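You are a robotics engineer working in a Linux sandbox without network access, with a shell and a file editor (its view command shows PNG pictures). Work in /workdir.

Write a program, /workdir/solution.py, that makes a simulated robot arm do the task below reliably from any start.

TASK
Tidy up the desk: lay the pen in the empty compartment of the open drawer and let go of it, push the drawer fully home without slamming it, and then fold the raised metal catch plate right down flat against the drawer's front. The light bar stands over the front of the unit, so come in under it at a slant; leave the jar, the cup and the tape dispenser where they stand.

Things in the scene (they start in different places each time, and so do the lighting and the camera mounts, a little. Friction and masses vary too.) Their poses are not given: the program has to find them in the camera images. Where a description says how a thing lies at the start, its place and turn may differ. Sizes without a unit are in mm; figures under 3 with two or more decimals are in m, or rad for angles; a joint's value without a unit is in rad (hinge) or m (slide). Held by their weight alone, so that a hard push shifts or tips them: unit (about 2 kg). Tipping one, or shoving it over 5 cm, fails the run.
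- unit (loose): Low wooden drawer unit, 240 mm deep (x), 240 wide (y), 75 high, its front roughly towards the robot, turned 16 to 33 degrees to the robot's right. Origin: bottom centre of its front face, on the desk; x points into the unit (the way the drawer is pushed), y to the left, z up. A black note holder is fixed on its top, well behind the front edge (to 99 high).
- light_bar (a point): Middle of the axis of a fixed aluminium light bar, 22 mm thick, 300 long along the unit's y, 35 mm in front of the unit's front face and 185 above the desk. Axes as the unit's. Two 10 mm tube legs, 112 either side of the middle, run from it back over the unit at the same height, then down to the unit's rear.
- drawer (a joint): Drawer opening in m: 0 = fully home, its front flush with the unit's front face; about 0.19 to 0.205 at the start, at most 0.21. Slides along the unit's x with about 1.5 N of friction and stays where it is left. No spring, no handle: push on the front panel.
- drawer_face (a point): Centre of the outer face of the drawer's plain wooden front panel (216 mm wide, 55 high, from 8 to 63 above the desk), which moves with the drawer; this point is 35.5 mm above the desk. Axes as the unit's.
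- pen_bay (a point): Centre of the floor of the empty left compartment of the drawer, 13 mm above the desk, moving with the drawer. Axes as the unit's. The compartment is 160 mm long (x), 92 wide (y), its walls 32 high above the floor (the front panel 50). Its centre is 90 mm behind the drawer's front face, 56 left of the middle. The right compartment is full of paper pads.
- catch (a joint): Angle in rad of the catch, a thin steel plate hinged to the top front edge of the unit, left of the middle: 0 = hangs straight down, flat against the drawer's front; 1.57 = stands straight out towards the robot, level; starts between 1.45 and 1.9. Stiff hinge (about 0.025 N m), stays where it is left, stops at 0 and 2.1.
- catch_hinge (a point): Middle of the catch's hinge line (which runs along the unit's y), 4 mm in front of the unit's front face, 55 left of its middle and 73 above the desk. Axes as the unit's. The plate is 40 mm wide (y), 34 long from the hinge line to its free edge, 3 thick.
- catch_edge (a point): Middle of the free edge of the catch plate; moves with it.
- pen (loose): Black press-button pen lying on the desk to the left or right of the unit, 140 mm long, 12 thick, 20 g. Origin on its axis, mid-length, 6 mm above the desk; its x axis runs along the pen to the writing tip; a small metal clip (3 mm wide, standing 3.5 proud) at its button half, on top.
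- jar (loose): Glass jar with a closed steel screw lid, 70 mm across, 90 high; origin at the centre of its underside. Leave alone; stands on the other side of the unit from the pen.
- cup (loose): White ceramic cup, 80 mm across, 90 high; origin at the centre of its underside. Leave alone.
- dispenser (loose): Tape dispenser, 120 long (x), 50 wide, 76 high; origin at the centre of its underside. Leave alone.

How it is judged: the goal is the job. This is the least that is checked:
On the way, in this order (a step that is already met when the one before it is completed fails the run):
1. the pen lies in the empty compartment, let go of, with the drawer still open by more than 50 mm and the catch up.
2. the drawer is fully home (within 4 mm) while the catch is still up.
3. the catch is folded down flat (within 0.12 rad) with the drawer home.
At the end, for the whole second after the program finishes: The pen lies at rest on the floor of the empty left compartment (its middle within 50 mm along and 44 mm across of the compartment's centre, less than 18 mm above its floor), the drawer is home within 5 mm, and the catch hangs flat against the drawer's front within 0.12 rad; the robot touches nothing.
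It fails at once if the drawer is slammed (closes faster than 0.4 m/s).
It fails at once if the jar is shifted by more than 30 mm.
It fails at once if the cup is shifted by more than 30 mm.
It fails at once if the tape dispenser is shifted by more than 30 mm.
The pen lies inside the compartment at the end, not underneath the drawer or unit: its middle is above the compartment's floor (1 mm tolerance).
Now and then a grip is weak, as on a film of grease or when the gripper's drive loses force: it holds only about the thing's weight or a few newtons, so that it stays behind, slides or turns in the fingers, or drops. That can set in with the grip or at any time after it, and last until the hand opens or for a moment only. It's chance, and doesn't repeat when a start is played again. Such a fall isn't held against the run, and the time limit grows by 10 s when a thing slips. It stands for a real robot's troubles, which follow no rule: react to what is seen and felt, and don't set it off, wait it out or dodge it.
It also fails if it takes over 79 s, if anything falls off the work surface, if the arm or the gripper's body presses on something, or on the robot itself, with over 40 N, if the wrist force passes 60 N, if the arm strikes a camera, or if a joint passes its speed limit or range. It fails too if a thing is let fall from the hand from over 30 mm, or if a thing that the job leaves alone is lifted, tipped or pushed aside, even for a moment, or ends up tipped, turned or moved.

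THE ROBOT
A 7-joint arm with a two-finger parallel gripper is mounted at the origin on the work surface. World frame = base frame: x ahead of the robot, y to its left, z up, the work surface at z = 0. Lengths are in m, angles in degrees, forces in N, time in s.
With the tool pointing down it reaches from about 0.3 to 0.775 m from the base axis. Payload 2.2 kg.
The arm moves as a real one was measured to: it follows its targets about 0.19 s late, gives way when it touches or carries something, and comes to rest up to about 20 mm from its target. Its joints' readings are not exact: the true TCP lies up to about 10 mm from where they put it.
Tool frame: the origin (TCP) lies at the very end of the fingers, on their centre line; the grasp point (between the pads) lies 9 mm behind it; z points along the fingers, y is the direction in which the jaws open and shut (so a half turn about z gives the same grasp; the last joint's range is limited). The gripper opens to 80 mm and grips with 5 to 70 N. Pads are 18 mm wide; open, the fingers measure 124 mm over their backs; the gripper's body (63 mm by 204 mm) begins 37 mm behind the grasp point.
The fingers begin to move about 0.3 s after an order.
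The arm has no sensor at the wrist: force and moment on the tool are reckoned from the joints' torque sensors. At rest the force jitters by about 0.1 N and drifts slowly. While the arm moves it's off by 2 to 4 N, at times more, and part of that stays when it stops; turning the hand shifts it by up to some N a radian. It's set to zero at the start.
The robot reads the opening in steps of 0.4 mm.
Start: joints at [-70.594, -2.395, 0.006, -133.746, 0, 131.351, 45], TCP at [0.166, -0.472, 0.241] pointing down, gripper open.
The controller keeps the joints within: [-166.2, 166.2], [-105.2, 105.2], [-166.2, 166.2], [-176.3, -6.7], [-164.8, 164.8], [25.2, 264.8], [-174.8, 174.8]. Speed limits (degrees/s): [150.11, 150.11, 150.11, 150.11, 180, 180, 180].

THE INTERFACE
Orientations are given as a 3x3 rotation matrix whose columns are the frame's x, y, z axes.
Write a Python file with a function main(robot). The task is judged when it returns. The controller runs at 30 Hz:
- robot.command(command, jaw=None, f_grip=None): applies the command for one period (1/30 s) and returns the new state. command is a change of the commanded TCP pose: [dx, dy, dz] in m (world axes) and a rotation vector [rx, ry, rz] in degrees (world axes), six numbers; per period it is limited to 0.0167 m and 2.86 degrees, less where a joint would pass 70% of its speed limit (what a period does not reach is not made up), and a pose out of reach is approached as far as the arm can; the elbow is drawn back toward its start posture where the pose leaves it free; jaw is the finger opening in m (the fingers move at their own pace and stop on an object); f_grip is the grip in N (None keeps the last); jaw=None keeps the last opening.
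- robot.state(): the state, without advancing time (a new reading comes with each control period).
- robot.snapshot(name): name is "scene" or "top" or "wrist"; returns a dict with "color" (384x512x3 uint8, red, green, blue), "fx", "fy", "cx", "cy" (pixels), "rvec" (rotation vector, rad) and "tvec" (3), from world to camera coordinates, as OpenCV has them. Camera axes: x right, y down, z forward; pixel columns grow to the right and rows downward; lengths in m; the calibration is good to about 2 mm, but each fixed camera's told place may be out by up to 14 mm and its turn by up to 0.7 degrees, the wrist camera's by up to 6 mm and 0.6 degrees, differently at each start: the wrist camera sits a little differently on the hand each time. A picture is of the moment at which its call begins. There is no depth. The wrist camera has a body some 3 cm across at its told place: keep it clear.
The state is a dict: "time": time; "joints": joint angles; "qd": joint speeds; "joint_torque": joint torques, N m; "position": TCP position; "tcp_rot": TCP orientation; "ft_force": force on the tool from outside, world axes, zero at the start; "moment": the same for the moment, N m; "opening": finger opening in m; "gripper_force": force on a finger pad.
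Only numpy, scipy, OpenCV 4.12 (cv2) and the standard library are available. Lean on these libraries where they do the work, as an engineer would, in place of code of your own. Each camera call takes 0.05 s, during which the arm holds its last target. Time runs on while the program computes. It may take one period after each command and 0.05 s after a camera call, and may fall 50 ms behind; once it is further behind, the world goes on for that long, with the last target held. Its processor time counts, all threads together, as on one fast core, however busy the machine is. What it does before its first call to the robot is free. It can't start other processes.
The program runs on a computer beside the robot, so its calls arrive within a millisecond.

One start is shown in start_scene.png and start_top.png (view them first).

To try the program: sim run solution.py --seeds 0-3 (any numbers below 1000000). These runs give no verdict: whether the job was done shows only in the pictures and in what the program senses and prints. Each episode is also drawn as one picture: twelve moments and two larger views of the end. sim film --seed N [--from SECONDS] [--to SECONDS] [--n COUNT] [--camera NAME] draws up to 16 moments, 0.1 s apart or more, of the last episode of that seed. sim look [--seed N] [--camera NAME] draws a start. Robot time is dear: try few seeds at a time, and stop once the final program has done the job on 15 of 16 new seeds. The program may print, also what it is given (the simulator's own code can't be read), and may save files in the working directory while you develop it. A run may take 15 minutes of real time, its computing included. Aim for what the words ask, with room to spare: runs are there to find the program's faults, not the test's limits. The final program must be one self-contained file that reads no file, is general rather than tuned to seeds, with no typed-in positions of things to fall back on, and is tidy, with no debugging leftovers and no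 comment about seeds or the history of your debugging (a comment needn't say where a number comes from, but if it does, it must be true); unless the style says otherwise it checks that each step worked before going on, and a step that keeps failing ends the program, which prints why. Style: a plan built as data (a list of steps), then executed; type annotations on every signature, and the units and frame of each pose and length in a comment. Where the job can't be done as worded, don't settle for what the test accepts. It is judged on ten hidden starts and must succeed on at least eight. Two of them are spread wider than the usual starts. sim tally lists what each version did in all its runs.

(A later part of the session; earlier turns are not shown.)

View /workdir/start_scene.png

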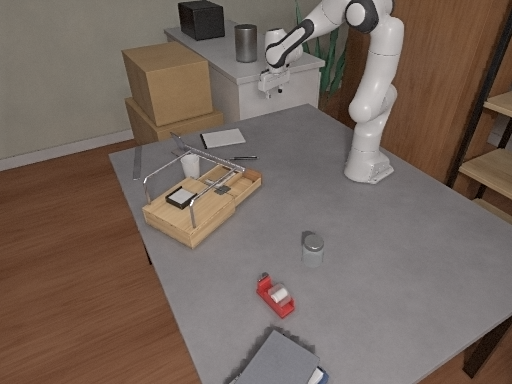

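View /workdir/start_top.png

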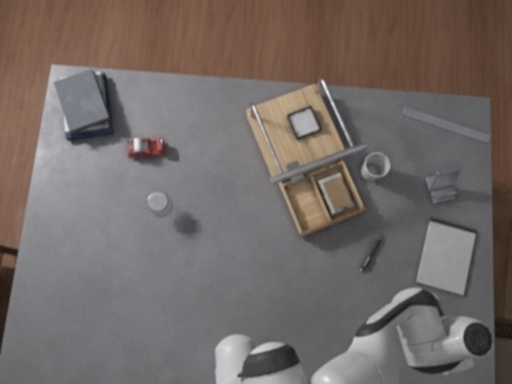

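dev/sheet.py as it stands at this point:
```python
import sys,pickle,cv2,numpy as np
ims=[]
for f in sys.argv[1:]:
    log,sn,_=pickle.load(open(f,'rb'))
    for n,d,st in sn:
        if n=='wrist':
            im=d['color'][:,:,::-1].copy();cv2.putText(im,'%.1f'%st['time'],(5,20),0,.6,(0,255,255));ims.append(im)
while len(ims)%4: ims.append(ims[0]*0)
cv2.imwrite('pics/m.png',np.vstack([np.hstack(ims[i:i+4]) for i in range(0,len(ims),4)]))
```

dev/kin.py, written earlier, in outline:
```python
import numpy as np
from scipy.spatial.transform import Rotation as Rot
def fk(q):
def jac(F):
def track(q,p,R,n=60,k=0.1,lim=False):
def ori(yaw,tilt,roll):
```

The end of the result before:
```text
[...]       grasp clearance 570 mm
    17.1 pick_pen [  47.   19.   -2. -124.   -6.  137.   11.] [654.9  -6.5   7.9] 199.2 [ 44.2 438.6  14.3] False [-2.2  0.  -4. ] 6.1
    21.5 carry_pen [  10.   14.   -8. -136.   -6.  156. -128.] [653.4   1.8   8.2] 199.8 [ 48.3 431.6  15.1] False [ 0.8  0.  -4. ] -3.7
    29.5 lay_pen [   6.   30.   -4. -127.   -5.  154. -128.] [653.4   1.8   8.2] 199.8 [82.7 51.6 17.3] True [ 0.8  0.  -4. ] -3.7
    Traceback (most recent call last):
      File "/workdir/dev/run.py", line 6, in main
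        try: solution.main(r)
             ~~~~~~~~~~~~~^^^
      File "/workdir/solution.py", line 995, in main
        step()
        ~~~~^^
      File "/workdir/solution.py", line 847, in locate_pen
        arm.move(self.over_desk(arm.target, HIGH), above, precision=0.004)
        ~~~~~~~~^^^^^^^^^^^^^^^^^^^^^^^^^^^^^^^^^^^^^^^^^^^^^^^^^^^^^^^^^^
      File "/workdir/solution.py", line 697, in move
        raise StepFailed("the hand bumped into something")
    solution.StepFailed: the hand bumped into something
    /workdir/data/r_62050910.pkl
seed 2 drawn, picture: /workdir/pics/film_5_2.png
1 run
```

```bash
cd /workdir; wc -l solution.py; python3 dev/sheet.py data/r_62050910.pkl; cat > dev/trace.py <<'E'
import sys,pickle,numpy as np
np.set_printoptions(precision=1,suppress=True,linewidth=170)
log,_,_=pickle.load(open(sys.argv[1],'rb'));a,b,k=float(sys.argv[2]),float(sys.argv[3]),int(sys.argv[4])
c=np.cumsum([l[0][:3] for l in log],0)+log[0][2]['position']
for i,(cmd,j,s) in enumerate(log):
    if a<=s['time']<=b and i%k==0: print('%.2f'%s['time'],s['position']*1e3,'cmd-p',(c[i]-s['position'])*1e3,'F',s['ft_force'],'o %.1f'%(s['opening']*1e3),'%.0f'%s['gripper_force'])
E
python3 dev/trace.py data/r_62050910.pkl 13 17 3; python3 dev/trace.py data/r_62050910.pkl 27.5 32 3
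```

View /workdir/pics/m.png

View /workdir/pics/film_5_2.png

```text
999 solution.py
13.04 [389.8 379.3  24.2] cmd-p [ 0.3  1.3 -0.4] F [-2.3 -0.2 -0.1] o 30.0 0
13.14 [389.8 379.3  24.2] cmd-p [-0.   0.8 -0.4] F [-2.5 -0.4  0.1] o 30.0 0
13.24 [389.8 379.2  24.2] cmd-p [-0.5  0.4 -0.5] F [-2.6 -0.5  0. ] o 30.0 0
13.34 [389.8 379.2  24.2] cmd-p [-0.8 -0.1 -0.5] F [-2.4 -0.4  0.2] o 30.0 0
13.44 [389.7 379.1  24. ] cmd-p [-1.1 -0.5 -0.4] F [-2.6 -0.7  0.2] o 30.0 0
13.54 [389.6 379.1  23.8] cmd-p [-1.4 -1.  -0.2] F [-3.  -0.4  0.3] o 30.0 0
13.64 [389.5 379.1  23.7] cmd-p [-1.7 -1.4 -0. ] F [-2.1 -0.1  0.1] o 30.0 0
13.74 [389.4 379.   23.5] cmd-p [-1.9 -1.8  0.3] F [-2.  -0.1 -0.3] o 30.0 0
13.84 [389.4 378.9  23.4] cmd-p [-2.1 -2.1  0.5] F [-1.6 -0.2 -0.3] o 30.0 0
13.94 [389.3 378.9  23.3] cmd-p [-2.4 -2.5  0.7] F [-1.5 -0.2 -0.4] o 30.0 0
14.04 [389.3 378.9  23.3] cmd-p [-2.6 -3.   0.9] F [-1.6  0.1 -0.5] o 30.0 0
14.14 [389.1 378.7  23.2] cmd-p [-2.7 -3.1  1.2] F [-1.3  0.2 -0.1] o 30.0 0
14.24 [388.9 378.4  23.1] cmd-p [-2.6 -3.  -0. ] F [-1.   0.3 -0.5] o 30.0 0
14.34 [388.7 378.3  23. ] cmd-p [-2.4 -2.8 -1.9] F [-1.1  0.8 -0.5] o 30.0 0
14.44 [388.5 378.   22.4] cmd-p [-2.2 -2.6 -3.3] F [-1.2  0.7 -0.1] o 30.0 0
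14.54 [387.9 377.5  21. ] cmd-p [-1.6 -2.1 -4. ] F [-1.2  0.7 -0.3] o 30.0 0
14.64 [387.2 376.7  19.2] cmd-p [-0.9 -1.3 -4.1] F [-0.2  1.4  0. ] o 30.0 0
14.74 [386.3 375.9  17.2] cmd-p [-0.  -0.5 -4.1] F [-0.6  1.1 -0.9] o 30.0 0
14.84 [385.6 375.1  15.3] cmd-p [ 0.8  0.3 -4.2] F [-1.6  0.6 -0.8] o 30.0 0
14.94 [384.8 374.3  13.5] cmd-p [ 1.5  1.1 -4.4] F [-0.9  1.  -0.6] o 30.0 0
15.04 [384.1 373.6  11.8] cmd-p [ 2.2  1.8 -4.7] F [-2.   1.8  0.1] o 30.0 0
15.14 [383.4 372.9  10.1] cmd-p [ 2.9  2.5 -5.1] F [-2.6  1.5  0.3] o 30.0 0
15.24 [383.  372.5   8.5] cmd-p [ 3.3  3.  -5.4] F [-2.   1.3  0.3] o 30.0 0
15.34 [382.7 372.2   6.8] cmd-p [ 3.6  3.2 -5.7] F [-1.6  1.7  2.9] o 30.0 2
15.44 [382.9 372.3   6.7] cmd-p [-1.9 -1.7  0.4] F [-3.9 -0.9  6.7] o 30.0 3
15.54 [382.7 372.3   6.7] cmd-p [-1.7 -1.7  0.4] F [-3.1  0.7  6.2] o 30.0 3
15.64 [382.8 372.3   6.7] cmd-p [-1.8 -1.7  0.4] F [-2.7  0.9  5.1] o 30.0 2
15.74 [382.9 372.3   6.8] cmd-p [-1.9 -1.7  0.3] F [-0.1  2.3  2.2] o 28.9 1
15.84 [383.5 371.8   6.8] cmd-p [-2.5 -1.2  0.3] F [-1.9  2.5  0.6] o 20.6 0
15.94 [383.3 371.9   6.8] cmd-p [-2.3 -1.4  0.3] F [-2.2  2.7  0.4] o 11.2 25
16.04 [383.  372.2   6.8] cmd-p [-2.  -1.6  0.3] F [-2.3  2.4  1.5] o 11.2 25
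16.14 [382.9 372.4   6.8] cmd-p [-1.9 -1.8  2. ] F [-2.2  2.4  1.5] o 11.2 25
16.24 [382.9 372.4   6.8] cmd-p [-1.9 -1.8  8.7] F [-1.9  2.2  1.3] o 11.2 25
16.34 [382.8 372.4   6.8] cmd-p [-1.9 -1.8 20.4] F [-2.1  2.1  0.6] o 11.2 25
16.44 [382.9 372.5   8.6] cmd-p [-1.9 -1.9 34.4] F [-1.2  2.6 -1. ] o 11.2 25
16.54 [383.6 373.   15.8] cmd-p [-2.6 -2.4 44. ] F [-1.   0.7 -0.9] o 11.2 25
16.64 [385.2 374.3  29.5] cmd-p [-4.5 -3.9 47.7] F [-1.7  0.1 -2.1] o 11.2 25
16.74 [387.3 375.9  47.8] cmd-p [-7.  -5.9 46.9] F [-2.4 -0.4 -1.6] o 11.2 25
16.84 [389.1 377.4  67.9] cmd-p [-9.6 -8.  43.4] F [-1.8  0.8 -0.9] o 11.2 25
16.94 [390.1 378.2  87.7] cmd-p [-11.6  -9.6  35.8] F [-1.6  0.5 -0.4] o 11.2 25
27.59 [537.1  21.6  28.6] cmd-p [-8.8 -2.7  1.7] F [-2.2 -2.1  4.2] o 11.2 25
27.69 [536.8  21.1  28.7] cmd-p [-9.2 -2.3  1.9] F [-1.3 -1.3  4. ] o 11.2 25
27.79 [536.4  20.3  28.7] cmd-p [-9.3 -1.6  2. ] F [-1.1 -1.1  3.9] o 11.2 25
27.89 [535.9  19.9  28.8] cmd-p [-9.3 -1.1  2.1] F [-1.3 -1.7  4.1] o 11.2 25
27.99 [535.4  19.6  28.9] cmd-p [-9.2 -0.6  2.2] F [-0.9 -1.2  3.5] o 11.2 25
28.09 [535.   19.5  29. ] cmd-p [-8.9 -0.4  1.6] F [-0.5 -0.9  2.9] o 11.2 25
28.19 [534.6  19.5  29. ] cmd-p [-8.4 -0.4 -0.4] F [-0.4 -1.   3.6] o 11.2 25
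28.29 [534.2  19.5  28.7] cmd-p [-8.1 -0.4 -2.2] F [-0.5 -1.3  3.8] o 11.2 25
28.39 [534.   19.5  28.6] cmd-p [-7.8 -0.4 -4. ] F [-0.3 -1.2  4.1] o 11.2 25
28.49 [533.8  19.4  28.4] cmd-p [-7.6 -0.4 -5.8] F [-0.  -1.2  4. ] o 11.2 25
28.59 [533.6  19.4  28.1] cmd-p [-7.3 -0.5 -7.5] F [ 0.4 -1.5  4.3] o 11.2 25
28.69 [533.4  19.4  27.9] cmd-p [-7.1 -0.5 -9.3] F [ 0.8 -1.7  4.7] o 11.2 25
28.79 [532.8  19.4  27.4] cmd-p [ -6.5  -0.6 -10.2] F [ 1.  -1.7  5.4] o 11.2 25
28.89 [532.4  19.5  26.7] cmd-p [-6.2 -0.6 -9.5] F [ 1.1 -1.1  5. ] o 11.2 25
28.99 [532.2  19.5  26. ] cmd-p [-6.  -0.6 -8.7] F [ 0.7 -0.8  4.9] o 11.2 25
29.09 [532.1  19.5  25.5] cmd-p [-5.9 -0.6 -8.3] F [ 0.4 -1.1  4.4] o 11.2 25
29.19 [532.1  19.5  25.4] cmd-p [-5.8 -0.6 -8.2] F [ 0.4 -1.5  4.9] o 11.2 25
29.29 [532.1  19.5  25.4] cmd-p [-5.8 -0.6 -8.2] F [ 0.3 -1.5  5. ] o 11.2 25
29.39 [529.9  19.2  23.3] cmd-p [-3.7 -0.4 -6. ] F [-1.5 -1.1  0.7] o 17.3 0
29.49 [527.2  19.   19.8] cmd-p [-0.9 -0.1 -2.5] F [-1.3 -4.2  8.8] o 23.1 5
29.59 [527.4  18.7  19.9] cmd-p [-0.1  0.4  0.1] F [-3.  -1.6  6.8] o 23.8 5
29.69 [527.4  18.6  19.9] cmd-p [ 0.9  0.7 12.7] F [-3.  -1.5  5.1] o 23.8 4
29.79 [527.8  19.1  20.6] cmd-p [ 1.6  0.5 34.9] F [-3.  -1.3  0.2] o 23.8 0
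29.89 [530.5  20.1  25.9] cmd-p [-0.2 -0.3 60.4] F [-3.2 -0.7 -2.9] o 30.3 0
29.99 [533.5  21.   41.2] cmd-p [-2.8 -1.2 77.6] F [-3.7  1.1 -3.9] o 39.7 1
```

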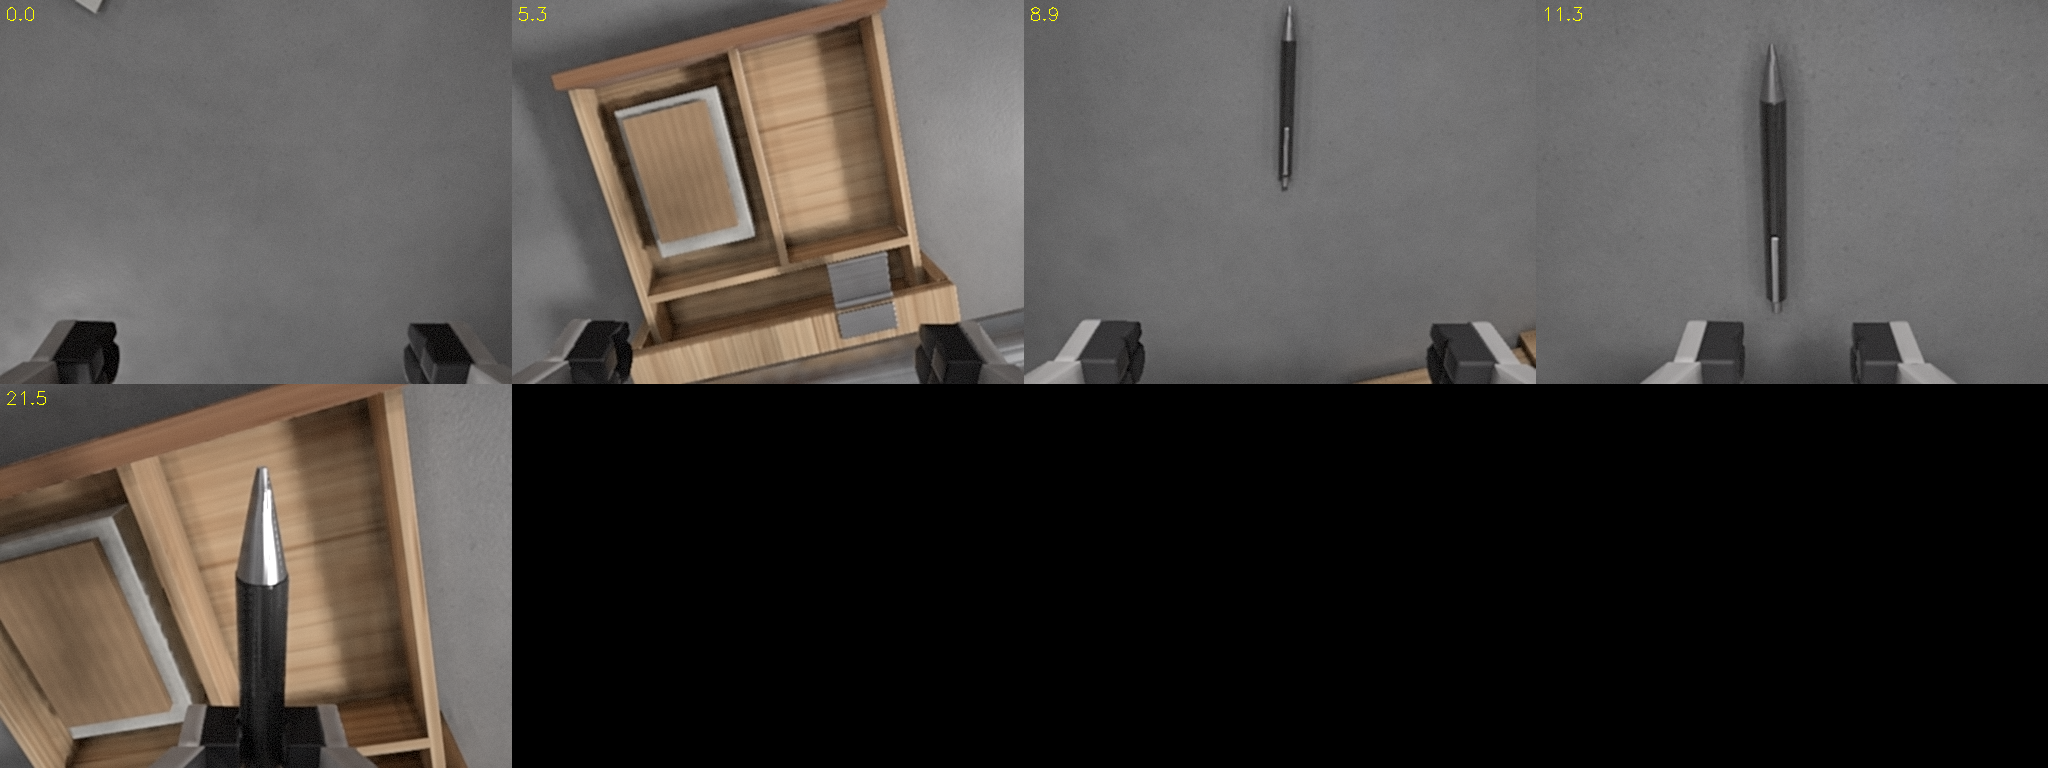

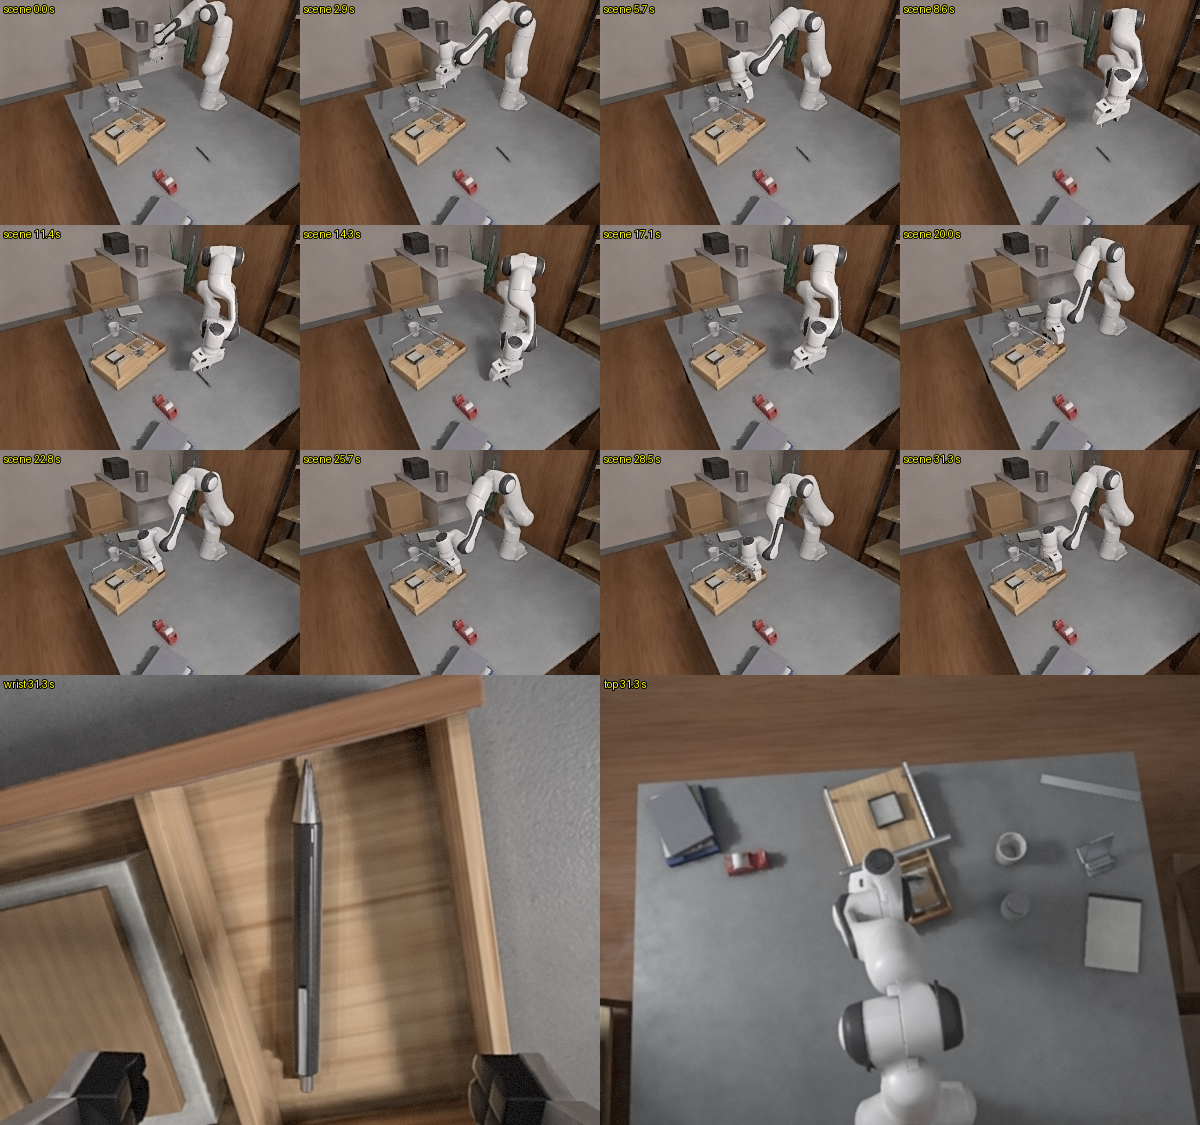

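```bash
cd /workdir; cat > dev/fric.py <<'E'
import pickle,sys;sys.path.insert(0,'dev')
from kin import *
import cv2
from scipy import signal,optimize
np.set_printoptions(precision=3,suppress=True,linewidth=170)
def series(f):
    log,_,_=pickle.load(open(f,'rb'));Q=np.radians([l[2]['joints'] for l in log])
    T=fk(Q0)[-1];p=T[:3,3].copy();R=T[:3,:3].copy();q=Q0.copy();C=[]
    for (c,_,s),qm in zip(log,Q):
        p=p+c[:3];R=Rot.from_rotvec(c[3:],degrees=True).as_matrix()@R
        for it in range(2):
            F=fk(q);J=jac(F);q=q+np.linalg.pinv(J)@np.r_[p-F[-1][:3,3],Rot.from_matrix(R@F[-1][:3,:3].T).as_rotvec()]
            if it==0:q=q+.03*(np.eye(7)-np.linalg.pinv(J)@J)@(np.eye(7)[2]*(Q0-q))
        C.append(q)
    return np.degrees(C),np.degrees(Q),log
if __name__=='__main__':
  C,Q,log=series(sys.argv[1]);n=int(sys.argv[2]);C=C[:n];Q=Q[:n]
  im=np.full((7*170,1600,3),255,np.uint8)
  for j in range(7):
    def model(x):
        d,a,w,b=x;t=np.arange(n);c=np.interp(t-d,t,C[:,j]);y=Q[0,j];o=[]
        for v in c:
            e=v+b-y;y+=a*np.sign(e)*max(abs(e)-w,0);o.append(y)
        return np.array(o)
    r=optimize.least_squares(lambda x:model(x)-Q[:,j],[2,.3,.2,0],loss='soft_l1',f_scale=.1);print(j+1,r.x,np.median(np.abs(r.fun)).round(3))
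    t=np.arange(n);lag=signal.lfilter([r.x[1]],[1,r.x[1]-1],np.interp(t-r.x[0],t,C[:,j])-C[0,j])+C[0,j]
    for y,col in ((lag-Q[:,j],(0,0,255)),(np.tanh(np.gradient(Q[:,j])*30)*.5,(255,150,0)),(0*t,(0,0,0))):
        cv2.polylines(im,[np.c_[t*1600/n,j*170+85-np.clip(y,-1,1)*80].astype(np.int32)],False,col)
  cv2.imwrite('pics/m.png',im)
E
python3 dev/fric.py data/r_62050910.pkl 800
```

View /workdir/pics/m.png

```text
1 [1.784 0.151 1.576 1.572] 0.824
2 [5.813 0.358 1.086 1.153] 0.17
3 [ 0.958  2.942  0.95  -1.7  ] 1.51
4 [3.25  0.165 0.9   0.379] 0.24
5 [4.968 0.812 0.561 0.643] 0.514
6 [6.279 0.88  1.15  0.478] 0.253
7 [ 3.497  0.342  1.402 -0.373] 0.518
/workdir/dev/fric.py:23: RuntimeWarning: overflow encountered in scalar multiply
  e=v+b-y;y+=a*np.sign(e)*max(abs(e)-w,0);o.append(y)
scipy/optimize/_lsq/least_squares.py:235: RuntimeWarning: overflow encountered in square
  z = (f / f_scale) ** 2
/workdir/dev/fric.py:23: RuntimeWarning: overflow encountered in scalar add
  e=v+b-y;y+=a*np.sign(e)*max(abs(e)-w,0);o.append(y)
```

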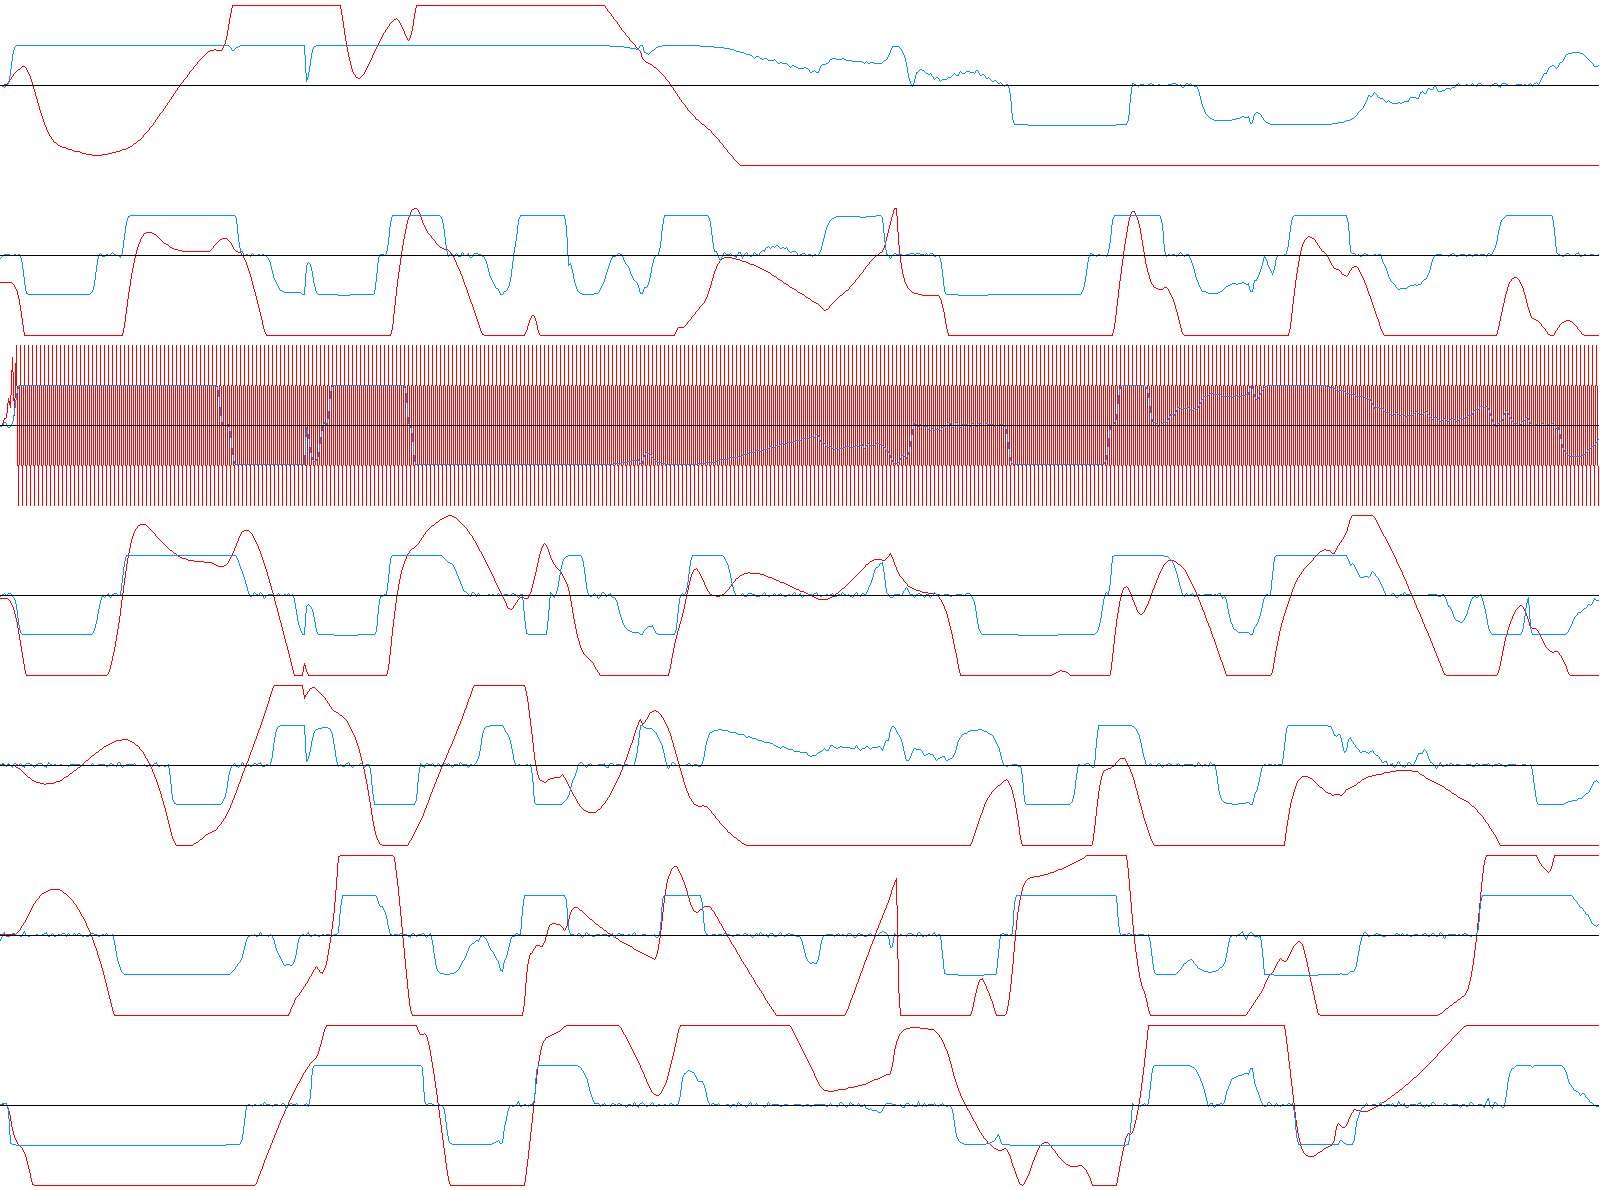

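```bash
cd /workdir; cat > dev/fric2.py <<'E'
import pickle,sys;sys.path.insert(0,'dev')
from kin import *
import cv2
from scipy import signal,optimize
np.set_printoptions(precision=3,suppress=True,linewidth=170)
log,_,_=pickle.load(open(sys.argv[1],'rb'));n=int(sys.argv[2]);log=log[:n];Q=np.radians([l[2]['joints'] for l in log])
T=fk(Q0)[-1];p=T[:3,3].copy();R=T[:3,:3].copy();C=[]
for (c,_,s),qm in zip(log,Q):
    p=p+c[:3];R=Rot.from_rotvec(c[3:],degrees=True).as_matrix()@R;C.append((p,R))
E=[];N=[]
for i,qm in enumerate(Q):
    p,R=C[max(i-5,0)];F=fk(qm);J=jac(F);E.append(np.linalg.pinv(J)@np.r_[p-F[-1][:3,3],Rot.from_matrix(R@F[-1][:3,:3].T).as_rotvec()])
E=np.degrees(E);V=np.degrees(np.gradient(Q,axis=0))*30
im=np.full((7*170,1600,3),255,np.uint8);t=np.arange(len(Q))
for j in range(7):
    m=np.abs(V[:,j])>1.0;A=np.c_[np.sign(V[m,j]),V[m,j],np.gradient(V[:,j])[m]*30,np.ones(m.sum())];x=np.linalg.lstsq(A,E[m,j],rcond=None)[0];print(j+1,x,(A@x-E[m,j]).std().round(2))
    for y,col in ((E[:,j]/2.5,(0,0,255)),(np.tanh(V[:,j]/2)*.5,(255,150,0)),(0*t,(0,0,0))):
        cv2.polylines(im,[np.c_[t*1600/len(Q),j*170+85-np.clip(y,-1,1)*80].astype(np.int32)],False,col)
cv2.imwrite('pics/m.png',im)
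E
python3 dev/fric2.py data/p1_49520300.pkl 380;python3 dev/fric2.py data/r_62050910.pkl 800
```

View /workdir/pics/m.png

```text
1 [-0.19   0.035  0.004 -0.166] 0.26
2 [ 0.763  0.11   0.004 -1.054] 0.42
3 [ 0.218 -0.018 -0.004 -0.122] 0.23
4 [ 0.801  0.086 -0.003 -0.463] 0.43
5 [ 1.167 -0.018 -0.003 -0.051] 0.23
6 [ 0.934  0.031 -0.003  0.371] 0.43
7 [ 0.664  0.014 -0.    -0.664] 0.35
1 [ 0.143  0.012  0.001 -0.028] 0.31
2 [ 0.939  0.08   0.003 -1.108] 0.48
3 [ 0.14   0.003 -0.     0.024] 0.28
4 [ 0.763  0.114 -0.005 -0.4  ] 0.57
5 [ 0.721  0.039 -0.006 -0.048] 0.31
6 [ 1.711  0.001 -0.    -0.049] 0.43
7 [ 1.312  0.015 -0.004 -0.058] 0.33
```

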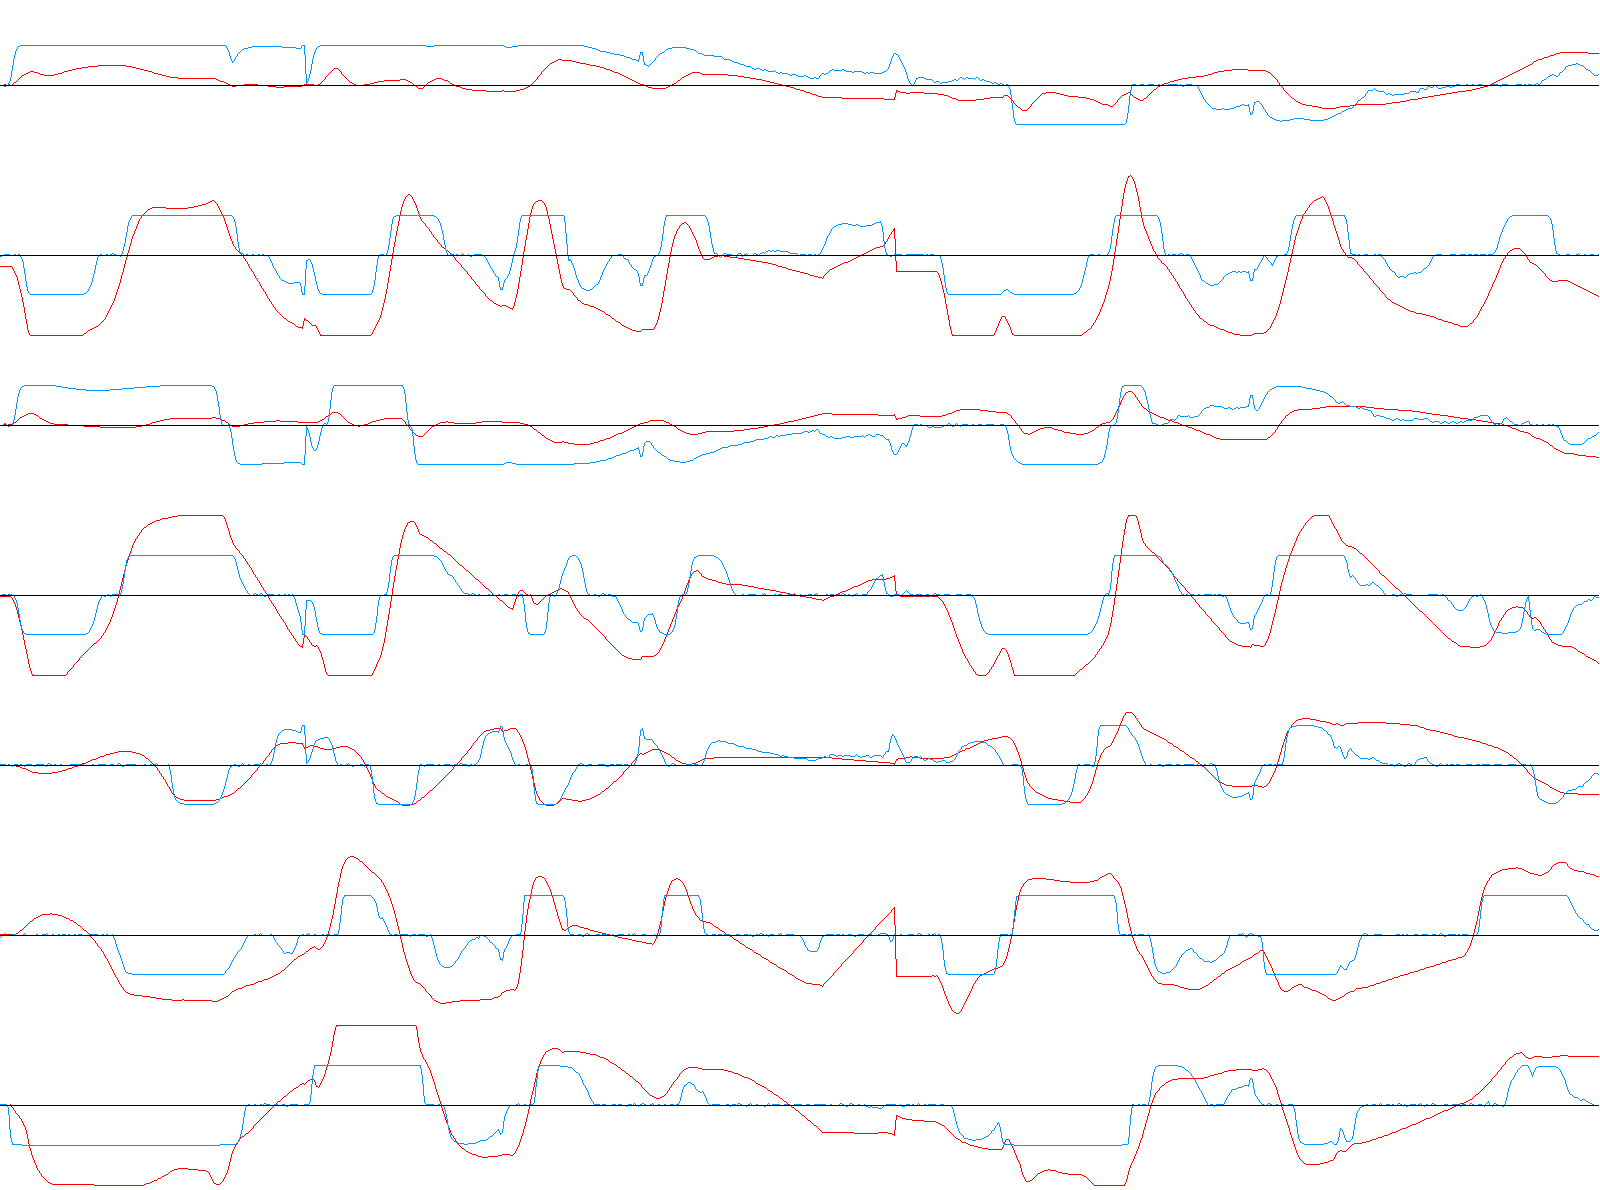

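```bash
cd /workdir; cat > dev/ident.py <<'E'
import pickle,sys;sys.path.insert(0,'dev')
from kin import *
from scipy import optimize
from multiprocessing import Pool
np.set_printoptions(precision=3,suppress=True,linewidth=170)
def load(f,n):
    log=pickle.load(open(f,'rb'))[0][:n]
    return np.array([l[0] for l in log]),np.array([l[2]['joints'] for l in log]),np.array([l[2]['joint_torque'] for l in log]),np.array([l[2]['time'] for l in log])
D=[load('data/p1_49520300.pkl',380),load('data/r_62050910.pkl',800)]
def cmdq(cm,W):
    T=fk(Q0)[-1];p=T[:3,3].copy();R=T[:3,:3].copy();q=Q0.copy();C=[]
    for c in cm:
        p=p+c[:3];R=Rot.from_rotvec(c[3:],degrees=True).as_matrix()@R
        for it in range(2):
            F=fk(q);J=jac(F);P=np.linalg.pinv(J);q=q+P@np.r_[p-F[-1][:3,3],Rot.from_matrix(R@F[-1][:3,:3].T).as_rotvec()]
            if it==0:q=q+(np.eye(7)-P@J)@(W*(Q0-q))
        C.append(q)
    return np.degrees(C)
def plant(C,q0,tq,tm,x):
    d,tau,w,b,w1=x[0],x[1:8],x[8:15],x[15:22],x[22:29];q=q0.copy();o=[]
    ts=np.arange(tm[0],tm[-1]+.02,1/60);idx=np.arange(len(tm))
    Cs=np.array([np.interp(ts-d,tm,c) for c in C.T]).T;Ts=np.array([np.interp(ts,tm,c) for c in tq.T]).T
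    a=1-np.exp(-1/60/np.abs(tau))
    for c,t in zip(Cs,Ts):
        e=c-b*t/30-q;q=q+a*np.sign(e)*np.maximum(np.abs(e)-w-w1*np.abs(t)/30,0);o.append(q)
    return np.array([np.interp(tm,ts,c) for c in np.array(o).T]).T
if __name__=='__main__':
    def f(W): return np.concatenate([(cmdq(c,W/100)[:-6]-Q[6:])[::5].ravel() for c,Q,_,_ in D])
    r=optimize.least_squares(f,[0,0,3,0,0,0,0.],diff_step=None,max_nfev=12);print('W',r.x,r.fun.reshape(-1,7).std(0));W=r.x/100
    Cs=[cmdq(c,W) for c,_,_,_ in D]
    def g(x): return np.r_[np.concatenate([(plant(C,Q[0],tq,tm,x)-Q).ravel() for C,(_,Q,tq,tm) in zip(Cs,D)]),x[15:29]*.5]
    r=optimize.least_squares(g,np.r_[.05,[.15]*7,[.8]*7,[0]*14],max_nfev=25,loss='soft_l1',f_scale=.2);x=r.x
    print('d',x[0],'\ntau',x[1:8],'\nw',x[8:15],'\nb',x[15:22],'\nw1',x[22:],'\nres',r.fun[:-14].reshape(-1,7).std(0));np.savez('data/model.npz',W=W,x=x)
    print(np.abs(D[1][2]).mean(0))
E
OMP_NUM_THREADS=1 python3 dev/ident.py
```

```text
W [-0.025 -2.431  2.391  1.835 -0.139 -8.586 -0.006] [0.388 1.469 0.419 1.369 0.819 1.251 1.094]
d 0.12517176229618512 
tau [0.06  0.134 0.037 0.13  0.053 0.07  0.063] 
w [ 0.176  1.692  0.302 -0.968  1.018  0.799  1.463] 
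b [ 0.969  1.039  0.217 -0.704  0.89  -4.685  1.029] 
w1 [ 4.574 -0.575 -1.132  3.248  0.893  8.66   1.028] 
res [0.312 0.402 0.368 0.411 0.399 0.491 0.322]
[ 0.764 35.236  0.998 18.837  0.754  2.166  0.36 ]
```

```bash
cd /workdir; cat > dev/ident2.py <<'E'
import sys;sys.path.insert(0,'dev')
from ident import *
import cv2
from functools import lru_cache
@lru_cache(None)
def CS(k,k5): return [cmdq(c,np.r_[0,0,k,0,k5,0,0]/100) for c,_,_,_ in D]
def full(x): return np.r_[x[:22],np.zeros(7)]
def g(x): return np.r_[np.concatenate([(plant(C,Q[0],tq,tm,full(x))-Q).ravel() for C,(_,Q,tq,tm) in zip(CS(x[22],x[23]),D)]),x[15:22]*np.r_[30,0,30,0,30,3,30]]
r=optimize.least_squares(g,np.r_[.12,[.1]*7,[.8]*7,[0]*7,2.4,0],max_nfev=25,loss='soft_l1',f_scale=.2);x=r.x
print('d',x[0],'\ntau',x[1:8],'\nw',x[8:15],'\nb',x[15:22],'\nk',x[22:],'\nres',r.fun[:-7].reshape(-1,7).std(0));np.savez('data/model.npz',x=x)
E=r.fun[:-7].reshape(-1,7);V=np.gradient(np.vstack([d[1] for d in D]),axis=0)*30
im=np.full((7*130,1600,3),255,np.uint8);t=np.arange(len(E))
for j in range(7):
    for y,col in ((E[:,j],(0,0,255)),(np.tanh(V[:,j]/10)*.8,(255,150,0)),(0*t,(0,0,0))):
        cv2.polylines(im,[np.c_[t*1600/len(E),j*130+65-np.clip(y,-1,1)*60].astype(np.int32)],False,col)
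cv2.imwrite('pics/m.png',im)
E
OMP_NUM_THREADS=1 python3 dev/ident2.py
```

View /workdir/pics/m.png

```text
d 0.12864027235879735 
tau [ 0.047  0.142 -0.023  0.144  0.051  0.064 -0.059] 
w [0.531 1.043 0.535 0.96  1.103 1.446 1.486] 
b [-0.     1.063  0.003 -0.6    0.    -1.371  0.   ] 
k [2.293 1.928] 
res [1.057 0.456 1.167 0.446 0.555 0.496 0.411]
```

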